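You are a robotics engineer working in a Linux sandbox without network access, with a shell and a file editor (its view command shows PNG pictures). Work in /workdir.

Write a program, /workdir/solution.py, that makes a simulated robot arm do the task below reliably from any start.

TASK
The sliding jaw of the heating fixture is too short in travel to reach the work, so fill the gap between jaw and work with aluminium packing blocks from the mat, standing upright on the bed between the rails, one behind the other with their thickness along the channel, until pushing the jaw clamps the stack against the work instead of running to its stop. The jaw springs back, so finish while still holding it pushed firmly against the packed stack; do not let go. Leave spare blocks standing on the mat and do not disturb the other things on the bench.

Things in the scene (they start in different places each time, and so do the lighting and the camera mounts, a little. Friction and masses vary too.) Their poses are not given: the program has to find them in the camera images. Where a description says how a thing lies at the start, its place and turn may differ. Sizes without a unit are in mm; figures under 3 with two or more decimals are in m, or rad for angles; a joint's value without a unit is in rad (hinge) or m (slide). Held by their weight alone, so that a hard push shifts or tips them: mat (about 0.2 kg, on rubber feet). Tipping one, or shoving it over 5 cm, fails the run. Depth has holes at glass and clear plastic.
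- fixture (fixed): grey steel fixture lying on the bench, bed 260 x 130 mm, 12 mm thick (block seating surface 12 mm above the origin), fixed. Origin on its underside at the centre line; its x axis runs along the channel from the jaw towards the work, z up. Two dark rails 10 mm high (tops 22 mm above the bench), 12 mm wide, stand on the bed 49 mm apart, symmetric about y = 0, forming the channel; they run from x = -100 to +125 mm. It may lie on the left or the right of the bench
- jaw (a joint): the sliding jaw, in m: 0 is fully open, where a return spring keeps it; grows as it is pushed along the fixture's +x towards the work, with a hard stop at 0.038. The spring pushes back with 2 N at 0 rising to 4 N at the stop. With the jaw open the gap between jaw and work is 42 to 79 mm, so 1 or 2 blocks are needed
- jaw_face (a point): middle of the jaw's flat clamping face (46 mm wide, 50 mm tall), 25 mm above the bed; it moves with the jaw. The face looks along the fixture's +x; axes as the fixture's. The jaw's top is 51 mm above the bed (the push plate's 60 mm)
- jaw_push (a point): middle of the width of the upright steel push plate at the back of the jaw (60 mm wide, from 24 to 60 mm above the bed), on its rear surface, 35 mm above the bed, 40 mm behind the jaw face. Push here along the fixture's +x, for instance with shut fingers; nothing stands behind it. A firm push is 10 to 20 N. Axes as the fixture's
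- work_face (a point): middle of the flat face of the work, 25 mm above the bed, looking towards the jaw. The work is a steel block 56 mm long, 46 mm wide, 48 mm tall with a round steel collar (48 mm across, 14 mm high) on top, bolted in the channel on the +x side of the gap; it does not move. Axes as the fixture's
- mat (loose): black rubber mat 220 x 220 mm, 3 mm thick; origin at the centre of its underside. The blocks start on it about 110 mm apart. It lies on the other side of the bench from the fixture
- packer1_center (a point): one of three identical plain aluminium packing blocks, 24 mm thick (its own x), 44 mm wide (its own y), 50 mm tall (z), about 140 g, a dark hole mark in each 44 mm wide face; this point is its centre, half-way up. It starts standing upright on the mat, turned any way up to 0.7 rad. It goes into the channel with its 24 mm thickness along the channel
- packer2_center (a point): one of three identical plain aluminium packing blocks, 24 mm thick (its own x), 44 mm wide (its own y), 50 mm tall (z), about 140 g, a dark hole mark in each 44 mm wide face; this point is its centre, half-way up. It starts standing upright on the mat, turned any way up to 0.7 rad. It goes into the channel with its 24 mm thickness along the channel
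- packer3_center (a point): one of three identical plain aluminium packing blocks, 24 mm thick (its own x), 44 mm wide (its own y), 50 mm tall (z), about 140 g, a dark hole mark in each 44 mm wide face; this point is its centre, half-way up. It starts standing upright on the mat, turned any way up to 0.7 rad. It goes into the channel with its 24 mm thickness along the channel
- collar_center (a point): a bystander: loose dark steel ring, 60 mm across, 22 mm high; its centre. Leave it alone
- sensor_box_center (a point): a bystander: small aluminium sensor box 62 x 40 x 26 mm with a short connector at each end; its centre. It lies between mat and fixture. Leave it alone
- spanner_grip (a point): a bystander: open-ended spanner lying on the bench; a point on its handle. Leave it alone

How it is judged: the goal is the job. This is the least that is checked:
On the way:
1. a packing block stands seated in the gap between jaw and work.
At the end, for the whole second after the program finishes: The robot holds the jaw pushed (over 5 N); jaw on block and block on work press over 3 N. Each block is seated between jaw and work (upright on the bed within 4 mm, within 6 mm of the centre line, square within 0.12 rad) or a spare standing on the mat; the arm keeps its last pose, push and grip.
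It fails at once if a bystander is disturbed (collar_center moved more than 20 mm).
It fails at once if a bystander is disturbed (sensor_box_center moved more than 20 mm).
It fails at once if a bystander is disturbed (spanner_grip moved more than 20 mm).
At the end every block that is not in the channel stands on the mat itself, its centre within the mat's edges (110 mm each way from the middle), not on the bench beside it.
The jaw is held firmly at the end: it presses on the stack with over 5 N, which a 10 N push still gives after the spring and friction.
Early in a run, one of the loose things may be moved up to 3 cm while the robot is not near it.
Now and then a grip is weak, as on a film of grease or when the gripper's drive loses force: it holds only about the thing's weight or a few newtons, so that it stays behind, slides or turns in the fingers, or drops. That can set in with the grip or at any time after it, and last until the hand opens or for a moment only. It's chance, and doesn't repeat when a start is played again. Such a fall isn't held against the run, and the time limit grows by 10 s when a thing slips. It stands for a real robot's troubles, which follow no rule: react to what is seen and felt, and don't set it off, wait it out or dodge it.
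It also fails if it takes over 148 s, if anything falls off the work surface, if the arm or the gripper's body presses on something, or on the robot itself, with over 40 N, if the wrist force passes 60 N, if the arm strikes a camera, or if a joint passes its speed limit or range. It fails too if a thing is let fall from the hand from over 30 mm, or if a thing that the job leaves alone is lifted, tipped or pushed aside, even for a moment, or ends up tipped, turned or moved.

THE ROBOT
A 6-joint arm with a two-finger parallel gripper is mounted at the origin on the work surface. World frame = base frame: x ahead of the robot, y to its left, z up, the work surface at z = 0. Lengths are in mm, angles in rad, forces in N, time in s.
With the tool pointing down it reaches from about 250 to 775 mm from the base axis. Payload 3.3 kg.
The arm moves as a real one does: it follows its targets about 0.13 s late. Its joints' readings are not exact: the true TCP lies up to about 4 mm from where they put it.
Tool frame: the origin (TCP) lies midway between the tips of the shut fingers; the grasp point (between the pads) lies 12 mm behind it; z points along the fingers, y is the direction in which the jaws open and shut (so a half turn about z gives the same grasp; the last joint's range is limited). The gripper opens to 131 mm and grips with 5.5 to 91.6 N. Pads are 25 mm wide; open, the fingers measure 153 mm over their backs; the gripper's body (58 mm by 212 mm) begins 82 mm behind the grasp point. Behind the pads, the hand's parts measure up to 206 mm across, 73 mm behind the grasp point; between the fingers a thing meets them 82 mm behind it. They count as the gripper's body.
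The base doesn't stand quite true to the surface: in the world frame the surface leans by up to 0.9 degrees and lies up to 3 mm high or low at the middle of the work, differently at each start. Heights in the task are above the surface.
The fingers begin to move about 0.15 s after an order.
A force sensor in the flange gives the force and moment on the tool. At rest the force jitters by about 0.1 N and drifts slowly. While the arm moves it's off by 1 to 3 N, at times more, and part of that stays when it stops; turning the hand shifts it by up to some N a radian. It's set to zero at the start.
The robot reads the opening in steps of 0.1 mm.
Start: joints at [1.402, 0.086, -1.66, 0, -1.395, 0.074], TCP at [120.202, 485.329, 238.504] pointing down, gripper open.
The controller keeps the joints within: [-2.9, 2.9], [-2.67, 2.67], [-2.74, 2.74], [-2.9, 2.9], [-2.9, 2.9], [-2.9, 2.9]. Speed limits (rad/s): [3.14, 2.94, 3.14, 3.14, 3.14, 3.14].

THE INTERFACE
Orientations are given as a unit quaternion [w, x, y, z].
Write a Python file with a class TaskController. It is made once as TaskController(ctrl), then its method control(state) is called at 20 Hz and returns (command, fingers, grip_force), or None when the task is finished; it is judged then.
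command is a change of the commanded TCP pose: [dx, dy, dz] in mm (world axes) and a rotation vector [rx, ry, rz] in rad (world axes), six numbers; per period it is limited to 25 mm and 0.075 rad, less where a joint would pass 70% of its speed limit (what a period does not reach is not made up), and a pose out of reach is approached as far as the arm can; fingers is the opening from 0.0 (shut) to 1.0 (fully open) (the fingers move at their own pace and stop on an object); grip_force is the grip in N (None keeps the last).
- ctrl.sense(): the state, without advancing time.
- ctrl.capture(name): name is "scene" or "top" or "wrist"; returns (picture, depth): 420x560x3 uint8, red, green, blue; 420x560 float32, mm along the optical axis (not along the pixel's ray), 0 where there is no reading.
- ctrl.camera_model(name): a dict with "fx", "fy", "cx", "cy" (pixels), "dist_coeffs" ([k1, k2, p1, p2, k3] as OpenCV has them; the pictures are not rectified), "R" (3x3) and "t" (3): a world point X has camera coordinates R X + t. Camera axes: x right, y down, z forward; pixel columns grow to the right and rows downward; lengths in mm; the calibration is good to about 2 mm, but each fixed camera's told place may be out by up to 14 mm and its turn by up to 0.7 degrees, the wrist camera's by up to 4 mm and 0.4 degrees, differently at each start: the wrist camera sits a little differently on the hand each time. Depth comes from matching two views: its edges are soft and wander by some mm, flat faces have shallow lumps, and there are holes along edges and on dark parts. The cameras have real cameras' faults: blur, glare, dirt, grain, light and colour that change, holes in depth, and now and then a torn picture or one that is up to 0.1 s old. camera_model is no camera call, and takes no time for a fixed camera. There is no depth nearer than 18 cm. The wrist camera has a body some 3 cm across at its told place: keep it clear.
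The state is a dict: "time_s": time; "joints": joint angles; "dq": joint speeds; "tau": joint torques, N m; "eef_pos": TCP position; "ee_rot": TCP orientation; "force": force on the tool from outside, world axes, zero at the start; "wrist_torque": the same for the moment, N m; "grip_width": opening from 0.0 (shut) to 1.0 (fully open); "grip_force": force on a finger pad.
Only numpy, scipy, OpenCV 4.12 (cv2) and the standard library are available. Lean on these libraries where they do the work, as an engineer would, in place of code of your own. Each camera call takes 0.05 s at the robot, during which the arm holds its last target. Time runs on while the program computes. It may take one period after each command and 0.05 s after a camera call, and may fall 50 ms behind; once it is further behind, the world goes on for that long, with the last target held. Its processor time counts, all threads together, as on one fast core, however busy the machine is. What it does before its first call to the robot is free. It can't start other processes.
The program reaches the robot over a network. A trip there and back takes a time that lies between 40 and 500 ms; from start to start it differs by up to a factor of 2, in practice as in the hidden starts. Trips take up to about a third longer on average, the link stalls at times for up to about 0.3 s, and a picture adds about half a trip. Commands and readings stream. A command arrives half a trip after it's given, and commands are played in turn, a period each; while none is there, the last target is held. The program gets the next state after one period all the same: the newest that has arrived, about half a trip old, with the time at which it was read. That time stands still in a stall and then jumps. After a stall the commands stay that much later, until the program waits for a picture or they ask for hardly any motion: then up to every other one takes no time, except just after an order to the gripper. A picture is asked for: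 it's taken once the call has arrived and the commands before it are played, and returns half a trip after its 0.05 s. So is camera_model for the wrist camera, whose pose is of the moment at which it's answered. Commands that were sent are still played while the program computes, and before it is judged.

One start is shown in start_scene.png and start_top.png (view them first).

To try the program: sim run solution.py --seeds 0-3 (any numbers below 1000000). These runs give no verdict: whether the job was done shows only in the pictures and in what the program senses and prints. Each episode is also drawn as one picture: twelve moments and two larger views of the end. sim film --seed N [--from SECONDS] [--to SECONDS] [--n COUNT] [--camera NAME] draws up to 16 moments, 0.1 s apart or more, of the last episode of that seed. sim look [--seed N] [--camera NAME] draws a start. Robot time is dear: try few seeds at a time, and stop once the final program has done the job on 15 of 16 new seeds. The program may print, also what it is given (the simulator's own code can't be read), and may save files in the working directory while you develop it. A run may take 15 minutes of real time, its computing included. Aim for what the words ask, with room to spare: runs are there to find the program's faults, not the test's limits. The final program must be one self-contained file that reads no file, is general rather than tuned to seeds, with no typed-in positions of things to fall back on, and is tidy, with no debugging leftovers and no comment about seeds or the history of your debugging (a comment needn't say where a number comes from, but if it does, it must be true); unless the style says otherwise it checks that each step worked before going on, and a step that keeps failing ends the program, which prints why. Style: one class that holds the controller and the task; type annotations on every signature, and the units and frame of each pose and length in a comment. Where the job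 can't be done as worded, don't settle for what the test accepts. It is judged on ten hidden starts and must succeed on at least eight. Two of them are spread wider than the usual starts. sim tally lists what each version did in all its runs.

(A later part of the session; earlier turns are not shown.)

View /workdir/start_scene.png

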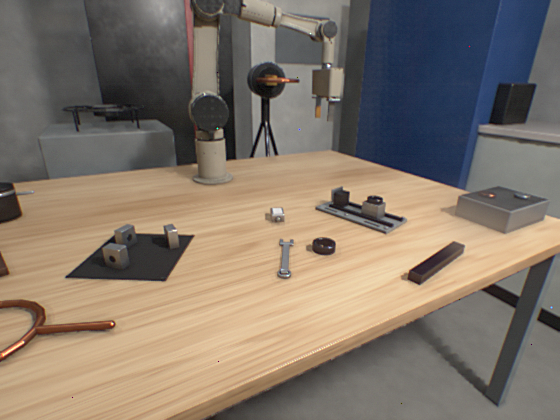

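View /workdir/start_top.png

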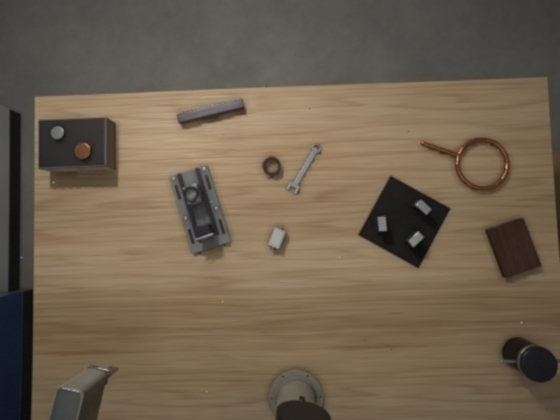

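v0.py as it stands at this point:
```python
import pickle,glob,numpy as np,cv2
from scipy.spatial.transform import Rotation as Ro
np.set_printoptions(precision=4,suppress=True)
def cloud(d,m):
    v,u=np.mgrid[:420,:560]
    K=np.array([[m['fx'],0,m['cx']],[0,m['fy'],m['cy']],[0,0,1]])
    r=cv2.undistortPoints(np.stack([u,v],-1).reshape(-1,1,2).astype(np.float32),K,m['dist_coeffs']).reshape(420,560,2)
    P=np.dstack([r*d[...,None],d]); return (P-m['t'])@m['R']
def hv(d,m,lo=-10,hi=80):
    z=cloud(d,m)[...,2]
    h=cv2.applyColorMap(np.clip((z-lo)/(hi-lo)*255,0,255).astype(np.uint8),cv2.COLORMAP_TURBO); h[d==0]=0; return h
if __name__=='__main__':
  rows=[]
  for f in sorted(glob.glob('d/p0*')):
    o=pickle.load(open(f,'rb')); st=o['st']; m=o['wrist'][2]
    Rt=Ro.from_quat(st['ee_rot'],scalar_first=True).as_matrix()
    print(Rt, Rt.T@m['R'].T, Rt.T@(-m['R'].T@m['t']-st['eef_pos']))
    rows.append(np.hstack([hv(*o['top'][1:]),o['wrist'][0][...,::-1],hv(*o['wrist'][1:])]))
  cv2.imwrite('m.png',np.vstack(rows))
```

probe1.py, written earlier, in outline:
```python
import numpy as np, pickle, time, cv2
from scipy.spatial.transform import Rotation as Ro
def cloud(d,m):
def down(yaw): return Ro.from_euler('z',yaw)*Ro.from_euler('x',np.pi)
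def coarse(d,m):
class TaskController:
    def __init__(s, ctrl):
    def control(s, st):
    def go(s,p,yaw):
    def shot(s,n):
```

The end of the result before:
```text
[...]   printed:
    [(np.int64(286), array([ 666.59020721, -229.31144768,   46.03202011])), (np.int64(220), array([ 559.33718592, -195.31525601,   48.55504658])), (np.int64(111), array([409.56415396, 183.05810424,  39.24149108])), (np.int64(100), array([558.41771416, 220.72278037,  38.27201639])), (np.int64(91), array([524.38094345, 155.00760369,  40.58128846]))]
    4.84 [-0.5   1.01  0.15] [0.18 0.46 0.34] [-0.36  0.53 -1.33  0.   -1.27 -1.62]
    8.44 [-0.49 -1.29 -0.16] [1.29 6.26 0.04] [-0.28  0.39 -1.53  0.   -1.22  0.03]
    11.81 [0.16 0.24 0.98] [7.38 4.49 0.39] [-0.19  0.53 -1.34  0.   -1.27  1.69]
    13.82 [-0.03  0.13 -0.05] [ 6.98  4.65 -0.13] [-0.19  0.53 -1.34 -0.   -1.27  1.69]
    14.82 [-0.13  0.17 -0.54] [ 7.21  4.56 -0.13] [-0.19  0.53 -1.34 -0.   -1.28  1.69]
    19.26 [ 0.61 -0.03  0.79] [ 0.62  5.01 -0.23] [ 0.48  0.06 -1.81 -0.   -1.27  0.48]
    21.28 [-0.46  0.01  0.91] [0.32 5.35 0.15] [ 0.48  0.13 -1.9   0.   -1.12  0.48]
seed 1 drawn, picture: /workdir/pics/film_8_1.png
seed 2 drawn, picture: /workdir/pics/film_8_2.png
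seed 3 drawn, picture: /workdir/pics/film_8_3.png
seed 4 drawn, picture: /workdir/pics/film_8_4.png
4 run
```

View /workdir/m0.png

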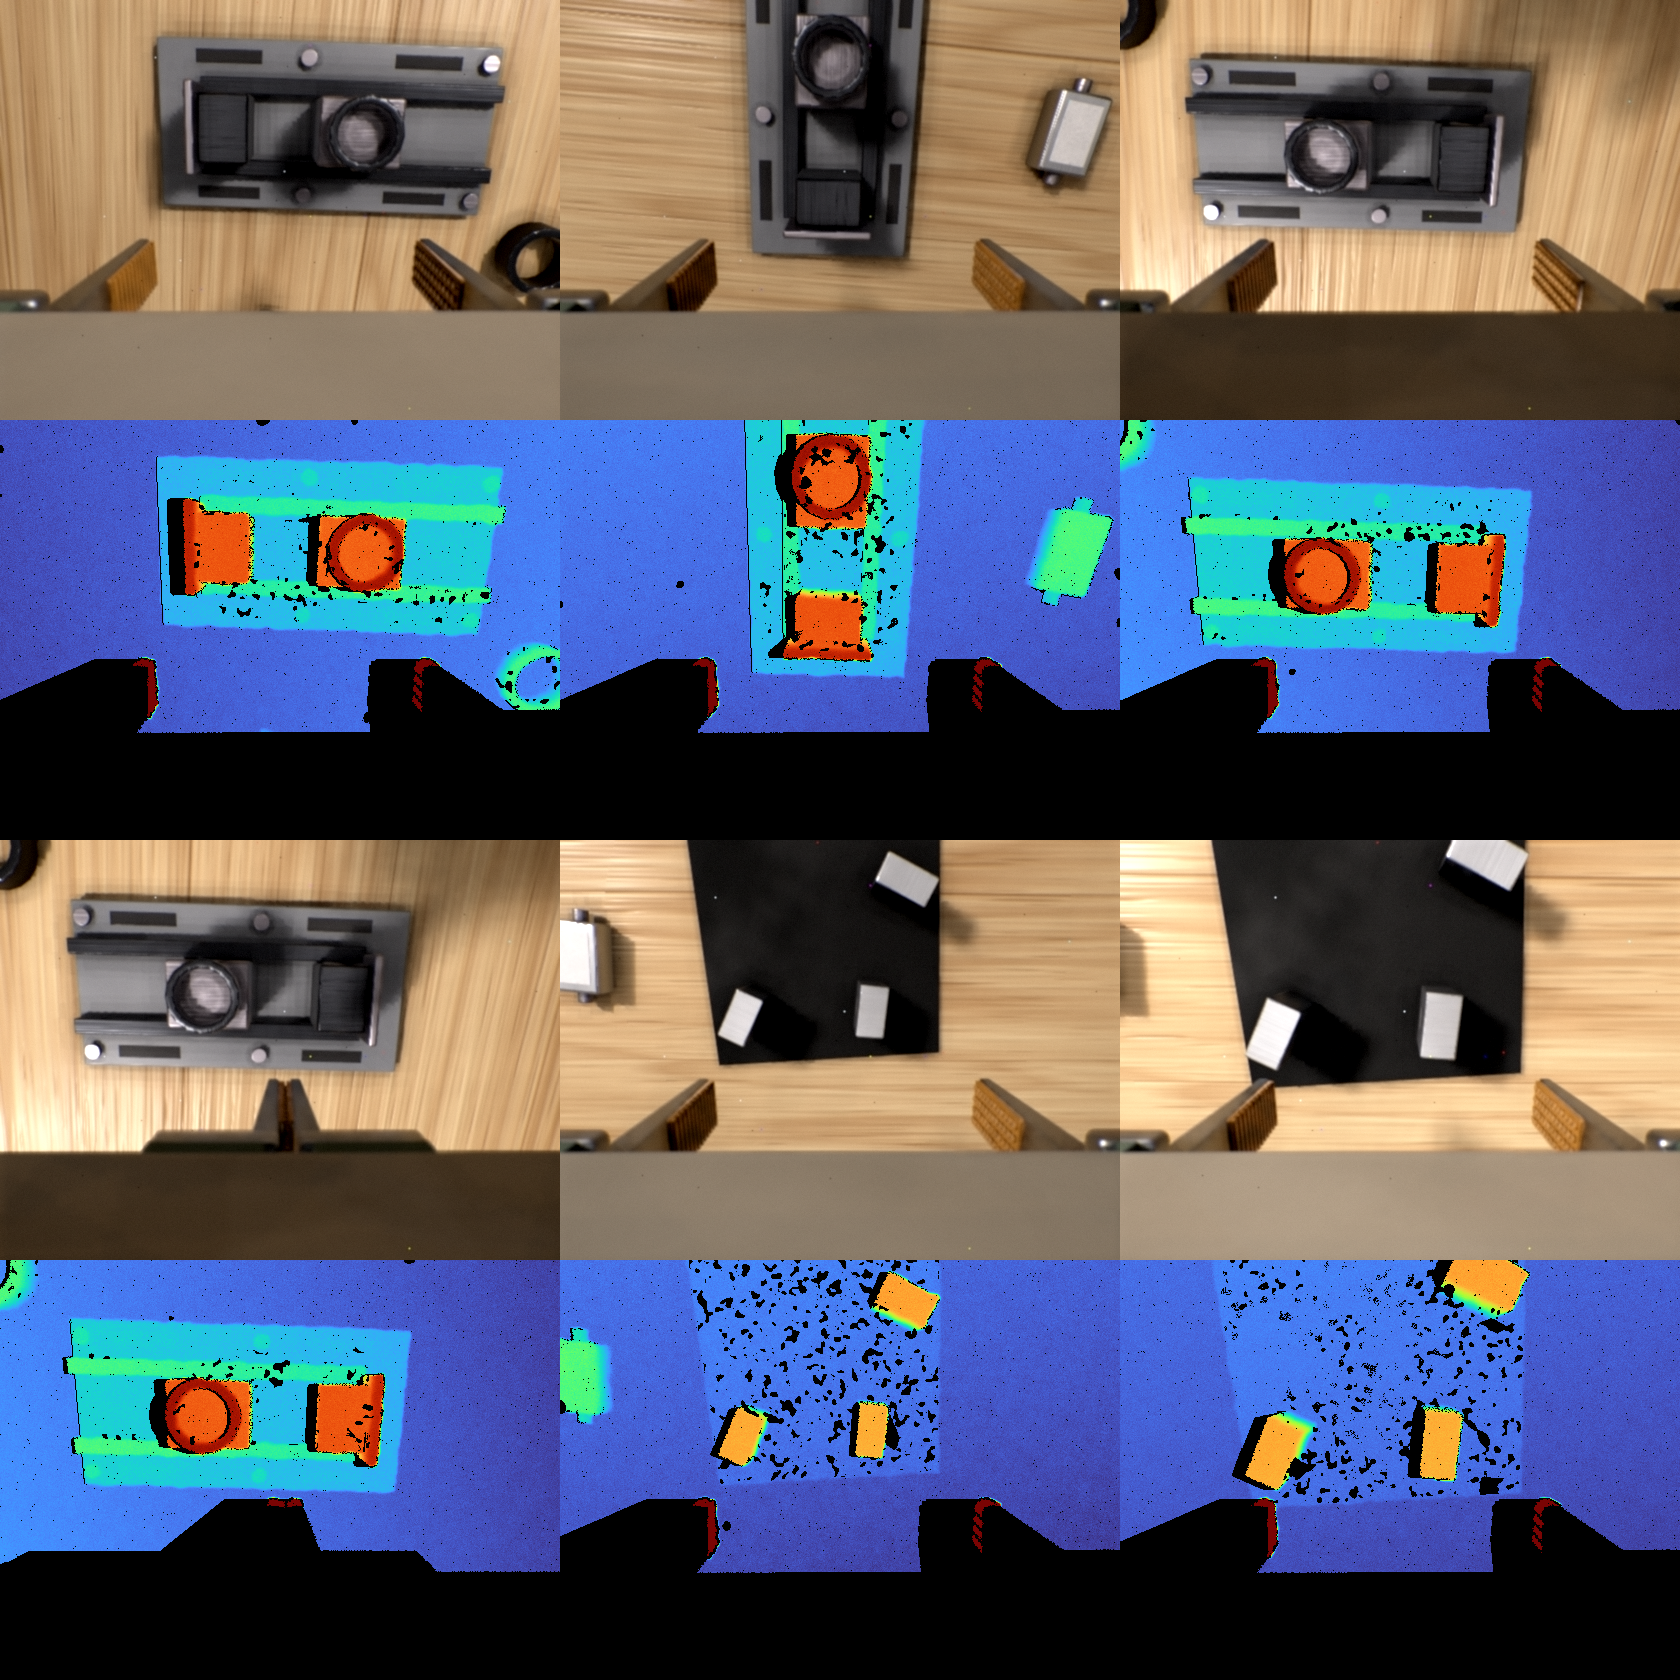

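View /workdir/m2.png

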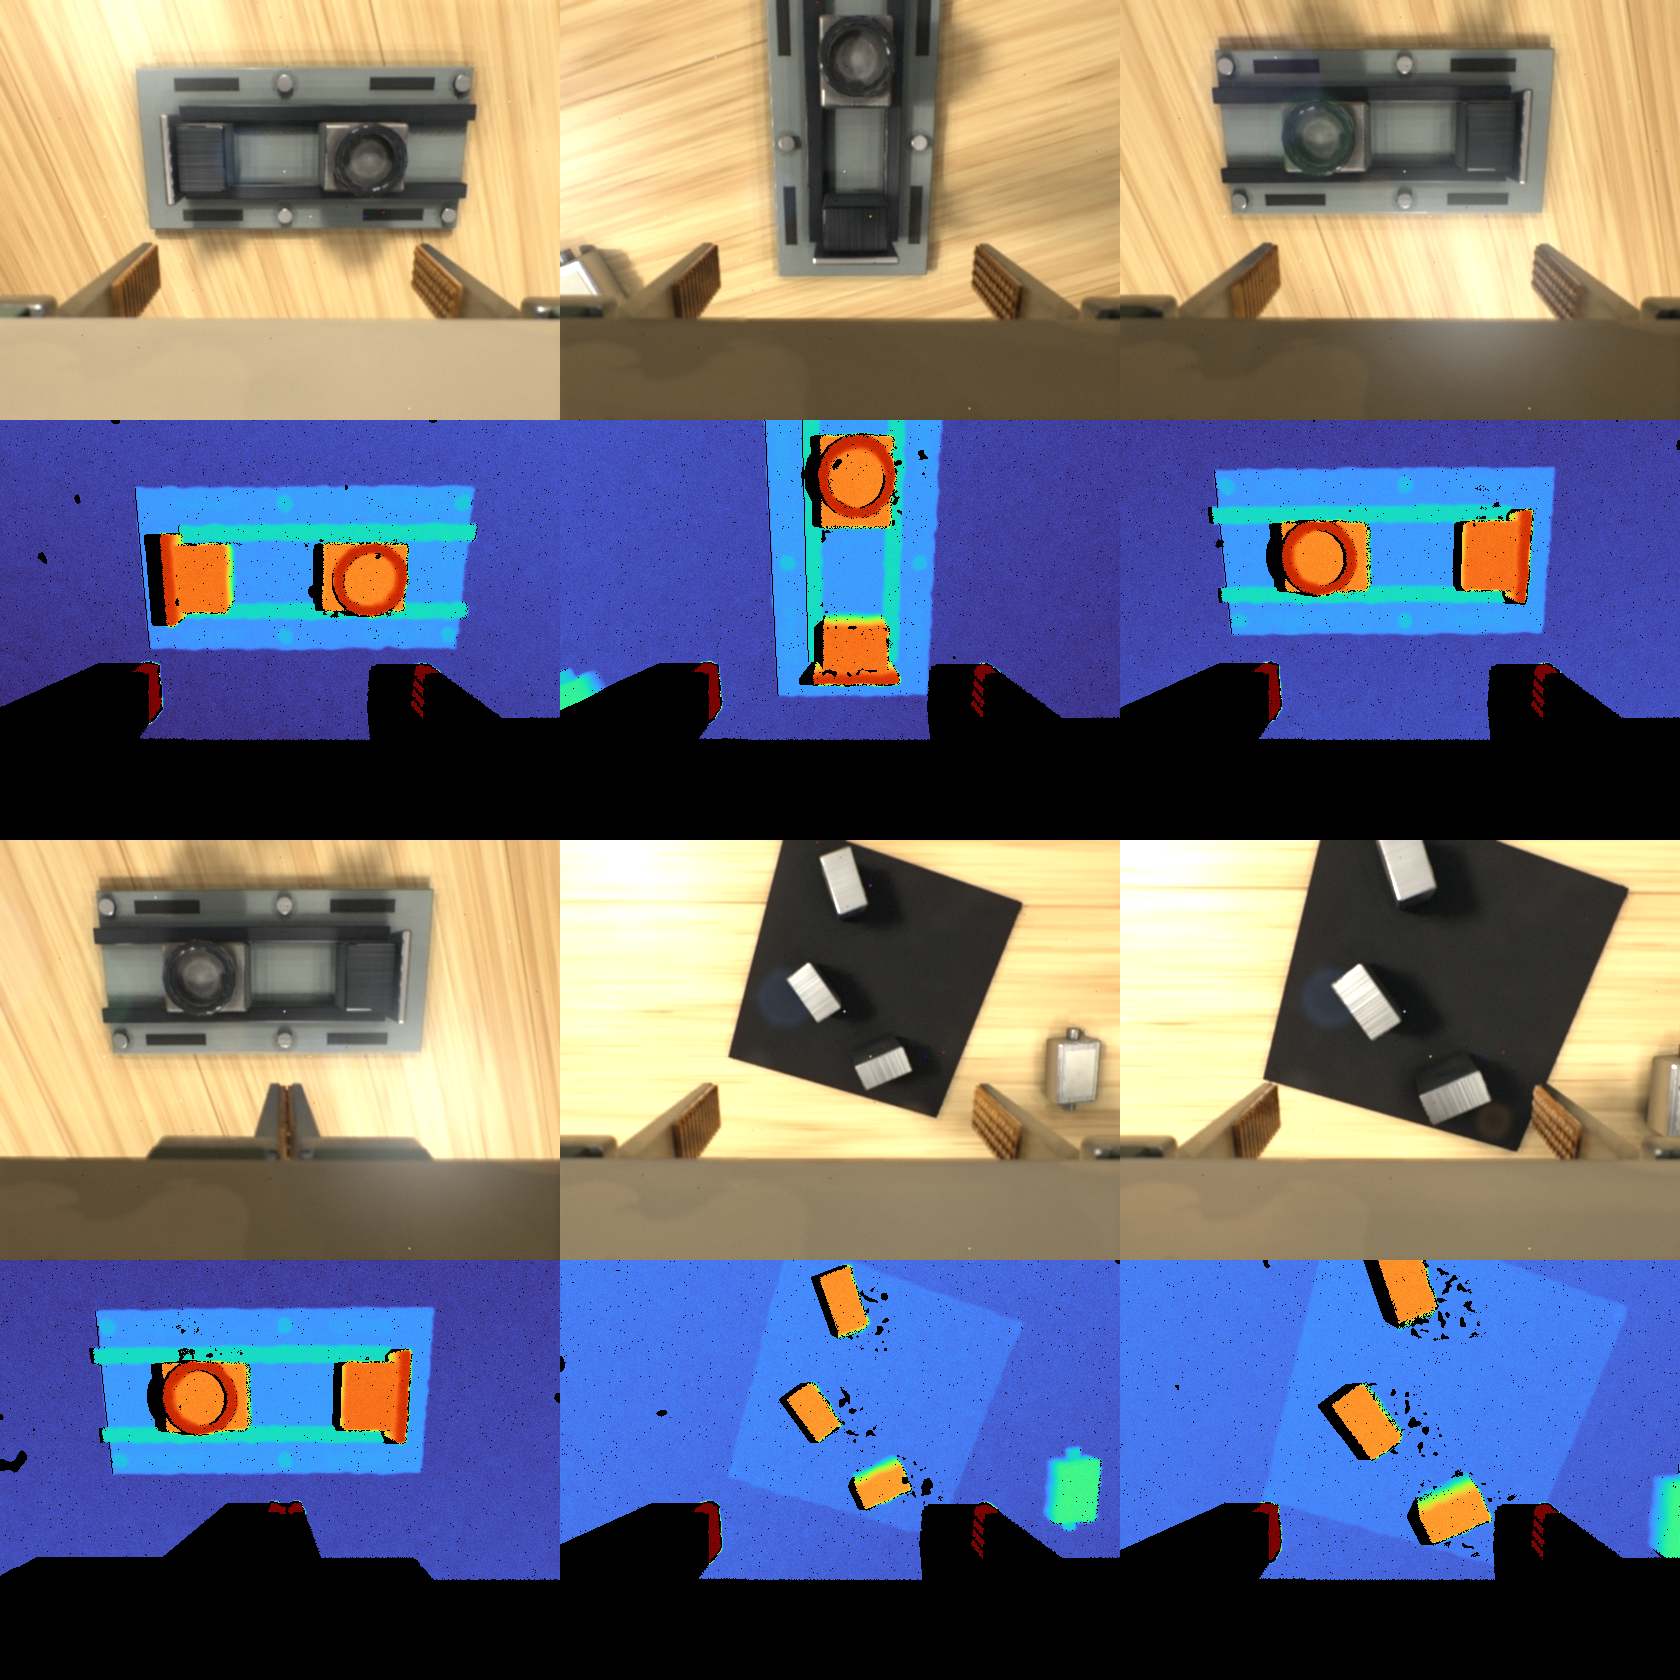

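```bash
cd /workdir; cat > v2.py <<'E'
from v0 import *
from scipy.optimize import least_squares
from scipy.special import expit
import time
def plane(Q):
    A=np.c_[Q[:,:2],np.ones(len(Q))]; w=abs(Q[:,2]-np.percentile(Q[:,2],25))<8
    for t in (4,2.5,1.5,1.5):
        c=np.linalg.lstsq(A[w],Q[w,2],rcond=None)[0]; w=abs(A@c-Q[:,2])<t
    return c
def model(x,y,q,s):
    gap,b0,b1,fat=q
    def box(x0,x1,y0,y1): return expit(np.minimum(np.minimum(x-x0,x1-x),np.minimum(abs(y)-y0,y1-abs(y)))/s+fat/s)
    h=12*box(b0,b1,-99,65)+10*box(b1-225,b1,24.5,36.5)
    return np.maximum(h,40*np.maximum(np.maximum(box(-40,0,-99,23),box(-40,-35,-99,30)),box(gap,gap+56,-99,23)))
rows=[]
for j,f in enumerate(sorted(glob.glob('d/p1*'))):
    V,L=pickle.load(open(f,'rb'))
    import probe1,io,contextlib
    with contextlib.redirect_stdout(io.StringIO()): fc,a,_=probe1.coarse(*V[0][2:4])
    ims=[]
    for v in V[1:5]:
        P=cloud(v[2],v[3]); Q=P[(v[2]>0)&(P[...,2]<100)]; c=plane(Q[::7]); h=Q[:,2]-Q[:,:2]@c[:2]-c[2]
        def loc(p,Q):
            d=Q[:,:2]-p[:2]; return d@[np.cos(p[2]),np.sin(p[2])],d@[-np.sin(p[2]),np.cos(p[2])]
        p=np.r_[fc[0]-30*np.cos(a),fc[1]-30*np.sin(a),a,60,-70,190,0]
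        x,y=loc(p,Q); k=np.flatnonzero((x>-100)&(x<220)&(abs(y)<85))[::3]
        t0=time.time()
        for s in (4,1.5,.6):
            r=least_squares(lambda p:model(*loc(p,Q[k]),np.r_[p[3:6],p[6]*(s<1)],s)-np.minimum(h[k],40),p,loss='soft_l1',f_scale=2,x_scale=[1,1,.01,1,1,1,1],max_nfev=15); p=r.x
        print(p, c, np.mean(abs(r.fun)).round(2), round(time.time()-t0,2))
        x,y=loc(p,Q); im=np.full((160,320),-10.,np.float32); k=(x>-100)&(x<219)&(abs(y)<79)
        np.maximum.at(im,((80-y[k]).astype(int),(x[k]+100).astype(int)),h[k])
        ims.append(cv2.resize(cv2.applyColorMap(np.clip((im+10)/90*255,0,255).astype(np.uint8),cv2.COLORMAP_TURBO),None,fx=1.5,fy=1.5,interpolation=0))
        print('    h',[np.median(h[m]).round(1) for m in ((abs(y)<15)&(x>10)&(x<30),(abs(y)<15)&(x>-25)&(x<-10),(abs(y)<10)&(abs(x-p[3]-30)<8))])
    rows.append(np.hstack(ims)); print()
cv2.imwrite('m.png',np.vstack(rows))
for st,p,q,f in L[-75:]: print(round(st['time_s'],2),p.round(1),(st['eef_pos']-p).round(2),st['force'].round(1))
E
python3 v2.py
```

View /workdir/m.png

```text
[527.8161 129.8733   0.0505  45.0593 -75.9352 186.268    0.9317] [ 0.0155  0.0027 -7.9603] 0.88 1.88
    h [np.float64(12.0), np.float64(62.7), np.float64(59.7)]
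[527.0905 131.4232   0.0484  46.8623 -74.1879 185.187    1.2054] [ 0.0166  0.0073 -8.9021] 0.89 0.92
    h [np.float64(12.0), np.float64(62.7), np.float64(59.7)]
[528.5846 131.331    0.0518  45.6255 -75.1563 185.2998   1.0043] [  0.0207   0.0056 -11.1151] 0.89 2.07
    h [np.float64(12.0), np.float64(62.8), np.float64(59.7)]
[528.5162 131.4629   0.0507  45.8937 -74.7305 185.0233   1.0102] [  0.0211   0.0057 -11.2863] 0.88 1.93
    h [np.float64(11.9), np.float64(62.7), np.float64(59.7)]

[376.1973 281.3381   0.3094  42.4513 -75.1135 186.3673   0.8203] [-0.0108 -0.0011  9.075 ] 0.86 1.81
    h [np.float64(11.8), np.float64(62.7), np.float64(59.8)]
[375.3108 287.0429   0.3109  42.9735 -75.1582 167.6154   1.0996] [-0.011   0.002   8.3946] 0.93 0.98
    h [np.float64(11.8), np.float64(62.7), np.float64(59.8)]
[381.2494 288.0419   0.3102  41.8348 -76.3457 185.7447   0.9067] [-0.0087  0.0019  7.4366] 0.85 1.87
    h [np.float64(11.9), np.float64(62.9), np.float64(59.8)]
[380.901  288.1422   0.3083  42.3013 -75.8369 185.4907   0.8824] [-0.0085  0.0022  7.2484] 0.84 1.57
    h [np.float64(11.8), np.float64(62.8), np.float64(59.8)]

[ 504.4476 -246.0265   -0.295    65.6277  -75.1938  186.2583    0.9912] [ 0.008   0.0084 -6.0024] 0.88 1.79
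    h [np.float64(11.8), np.float64(63.0), np.float64(60.0)]
[ 501.0595 -241.986    -0.2962   67.2676  -74.906   184.7234    1.2004] [ 0.0054  0.0051 -5.1779] 0.97 0.78
    h [np.float64(11.8), np.float64(63.0), np.float64(60.1)]
[ 505.2361 -238.6524   -0.2934   65.6581  -76.3359  186.7519    1.0049] [ 0.0018  0.0086 -2.4896] 0.89 1.94
    h [np.float64(11.9), np.float64(63.0), np.float64(60.1)]
[ 505.2206 -238.6796   -0.2927   65.8414  -76.1418  185.8686    1.0446] [ 0.0022  0.0082 -2.7637] 0.88 1.92
    h [np.float64(11.9), np.float64(62.9), np.float64(60.1)]

[ 589.729  -211.761    -0.2964   61.5878  -74.835   186.6346    0.8898] [-0.0087 -0.005   6.0062] 0.89 1.68
    h [np.float64(11.7), np.float64(62.7), np.float64(59.8)]
[ 591.3074 -211.203    -0.2959   61.9592  -75.5627  167.6749    1.0025] [-0.0068 -0.0027  5.9505] 0.94 1.03
    h [np.float64(11.7), np.float64(62.7), np.float64(59.8)]
[ 591.9272 -212.1476   -0.2961   60.5955  -76.3541  184.8904    0.9026] [-0.0047 -0.0035  4.3947] 0.9 1.89
    h [np.float64(11.7), np.float64(62.6), np.float64(59.7)]
[ 591.9998 -212.1665   -0.2962   60.675   -76.5112  184.9463    0.8691] [-0.0044 -0.0036  4.2327] 0.89 1.57
    h [np.float64(11.7), np.float64(62.7), np.float64(59.7)]

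16.52 [ 628.3 -157.5  132.3] [ 1.42 -2.28  0.14] [ 6.9  4.1 -0.2]
16.57 [ 626.6 -154.6  132.7] [ 3.03 -5.18 -0.27] [7.  4.3 0. ]
16.58 [ 624.5 -150.6  133.3] [ 5.21 -9.12 -0.84] [ 7.2  4.1 -0.2]
16.6 [ 621.7 -145.7  134. ] [  7.97 -14.07  -1.5 ] [ 7.1  4.3 -0. ]
16.65 [ 618.4 -139.8  134.8] [ 11.22 -19.96  -2.33] [ 7.2  4.3 -0.1]
16.7 [ 614.7 -133.1  135.7] [ 14.99 -26.71  -3.24] [7.1 4.2 0. ]
16.83 [ 610.5 -125.5  136.8] [ 19.16 -34.28  -4.31] [ 7.3  4.  -0.1]
16.88 [ 605.9 -117.2  137.9] [ 23.8  -42.6   -5.47] [6.9 4.4 0. ]
16.97 [ 600.9 -108.2  139.2] [ 28.92 -51.43  -6.35] [ 6.7  4.2 -0.2]
17.02 [595.5 -98.5 140.5] [ 34.63 -60.4   -6.67] [8.4 3.9 0.1]
17.07 [589.8 -88.3 141.9] [ 39.85 -69.05  -7.12] [8.4 4.  0.6]
17.12 [583.9 -77.6 143.4] [ 43.82 -76.97  -8.22] [6.6 3.2 0.1]
17.17 [577.7 -66.4 145. ] [ 47.02 -84.45  -9.68] [6.3 5.4 0.4]
17.21 [571.3 -54.8 146.6] [ 51.44 -93.13 -11.22] [7.  4.5 0.8]
17.26 [564.6 -42.9 148.2] [  55.98 -101.21  -12.65] [7.7 3.3 0. ]
17.31 [557.9 -30.7 149.9] [  60.01 -108.45  -13.89] [6.8 4.4 0.6]
17.37 [551.  -18.3 151.6] [  62.84 -113.54  -14.75] [6.9 3.9 0.9]
17.42 [544.   -5.8 153.4] [  65.69 -118.72  -15.51] [7.2 3.5 0.4]
17.47 [537.    6.9 155.1] [  68.13 -123.14  -16.09] [ 7.8  3.2 -1. ]
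17.51 [530.   19.5 156.9] [  71.09 -128.37  -16.74] [6.8 5.8 0.5]
17.55 [523.   32.2 158.6] [  73.74 -133.16  -17.32] [6.1 5.6 0.2]
17.6 [516.   44.7 160.4] [  75.21 -135.72  -17.55] [ 6.9  4.9 -0.1]
17.65 [509.2  57.1 162.1] [  76.28 -137.59  -17.75] [7.1 3.8 0.3]
17.68 [502.4  69.3 163.8] [  79.03 -142.49  -18.38] [7.  5.4 0.1]
17.73 [495.8  81.2 165.4] [  79.4  -143.14  -18.43] [7.4 5.  0.7]
17.78 [489.4  92.7 167. ] [  79.38 -143.05  -18.39] [7.  6.2 0.8]
17.86 [483.2 103.9 168.6] [  75.59 -136.23  -17.38] [5.3 5.4 0.2]
17.91 [477.2 114.7 170.1] [  74.73 -134.67  -17.13] [ 4.3  8.4 -1. ]
17.96 [471.5 124.9 171.5] [  73.49 -132.43  -16.77] [ 5.2  7.2 -1.1]
18.02 [466.2 134.5 172.8] [  70.7  -127.43  -16.06] [4.9 7.3 0.3]
18.07 [461.2 143.5 174.1] [  68.89 -123.83  -15.52] [4.5 6.3 0.6]
18.12 [456.5 151.9 175.2] [  66.8  -119.55  -14.91] [6.6 6.6 0.4]
18.14 [452.3 159.4 176.3] [  67.7  -120.87  -15.09] [3.6 6.8 0.7]
18.19 [448.6 166.2 177.2] [  65.   -115.12  -14.29] [ 3.   6.  -0.7]
18.24 [445.3 172.1 178. ] [  62.11 -108.87  -13.38] [ 3.1  6.2 -1.2]
18.27 [442.6 177.  178.7] [  61.3  -106.9   -13.01] [ 2.   7.5 -1.8]
18.32 [440.4 181.  179.3] [  58.71 -101.37  -12.14] [ 2.4  5.4 -1. ]
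18.38 [438.8 183.9 179.7] [ 55.02 -94.57 -11.28] [ 2.4  5.5 -1.5]
18.43 [437.8 185.7 179.9] [ 50.28 -86.15 -10.29] [1.6 5.6 0.9]
18.48 [437.5 186.3 180. ] [ 43.8  -74.63  -8.81] [ 2.2  6.4 -0.4]
18.53 [437.5 186.3 180. ] [ 38.09 -64.43  -7.4 ] [2.3 5.3 0.1]
18.58 [437.5 186.3 180. ] [ 32.65 -54.65  -5.98] [-0.5  5.9 -0.9]
18.61 [437.5 186.3 180. ] [ 30.07 -49.98  -5.29] [1.  6.3 0.5]
18.66 [437.5 186.3 180. ] [ 25.13 -41.08  -4.04] [ 0.   6.9 -0.1]
18.71 [437.5 186.3 180. ] [ 20.56 -32.88  -2.88] [1.5 5.9 0. ]
18.73 [437.5 186.3 180. ] [ 18.45 -29.08  -2.33] [1.5 5.3 0.2]
18.76 [437.5 186.3 180. ] [ 16.42 -25.46  -1.83] [0.6 6.1 0.5]
18.81 [437.5 186.3 180. ] [ 12.71 -18.83  -0.92] [ 0.2  4.8 -1.4]
18.86 [437.5 186.3 180. ] [  9.52 -13.11  -0.13] [-0.4  5.1 -0.1]
19.02 [437.5 186.3 180. ] [ 2.57 -1.92  1.06] [0.4 5.7 0.1]
19.06 [437.5 186.3 180. ] [ 1.71 -0.78  1.04] [ 0.4  5.6 -0.3]
19.11 [437.5 186.3 180. ] [ 1.12 -0.16  0.93] [ 0.5  5.1 -0.7]
19.16 [437.5 186.3 180. ] [0.82 0.03 0.86] [0.6 5.3 0.2]
19.21 [437.5 186.3 180. ] [0.69 0.01 0.84] [ 0.4  5.1 -0. ]
19.26 [437.5 186.3 176.1] [ 0.61 -0.03  4.67] [ 0.6  5.  -0.2]
20.27 [437.5 186.3 166.1] [ 0.09  0.3  14.56] [0.9 5.3 0.1]
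20.32 [437.5 186.3 152.4] [ 0.09  0.3  28.22] [0.6 5.2 0.3]
20.37 [437.5 186.3 137.6] [ 0.09  0.31 43.12] [ 0.6  5.2 -0. ]
20.42 [437.5 186.3 123.9] [ 0.1   0.31 56.82] [ 0.3  5.3 -0. ]
20.48 [437.5 186.3 113.9] [ 0.09  0.3  66.82] [0.8 5.4 0.1]
20.52 [437.5 186.3 110. ] [ 0.1   0.29 70.7 ] [ 0.8  5.2 -0.2]
20.57 [437.5 186.3 110. ] [ 0.12  0.3  70.71] [0.5 5.3 0.5]
20.64 [437.5 186.3 110. ] [ 0.05  0.27 70.66] [0.8 5.5 0.6]
20.69 [437.5 186.3 110. ] [-0.55 -0.05 69.89] [0.4 4.8 1.9]
20.74 [437.5 186.3 110. ] [-0.52 -0.03 66.47] [-0.5  4.4  2.7]
20.79 [437.5 186.3 110. ] [ 0.51  0.51 58.98] [-0.1  5.2  3.2]
20.84 [437.5 186.3 110. ] [ 0.59  0.55 48.14] [0.4 5.6 0.9]
20.9 [437.5 186.3 110. ] [-0.34  0.06 34.06] [-0.1  4.2  0.1]
20.95 [437.5 186.3 110. ] [-1.03 -0.29 22.15] [-0.2  5.3 -1.5]
21.0 [437.5 186.3 110. ] [-1.95 -0.78 12.  ] [-0.   5.  -1.8]
21.04 [437.5 186.3 110. ] [-2.72 -1.16  6.04] [-1.2  5.  -2. ]
21.07 [437.5 186.3 110. ] [-2.91 -1.27  3.08] [ 0.3  5.3 -1.5]
21.12 [437.5 186.3 110. ] [-2.37 -0.99  1.17] [-0.3  5.3 -0.7]
21.18 [437.5 186.3 110. ] [-1.4  -0.5   0.93] [0.3 5.6 0.2]
21.23 [437.5 186.3 110. ] [-0.75 -0.15  0.92] [0.4 5.1 0.5]
```

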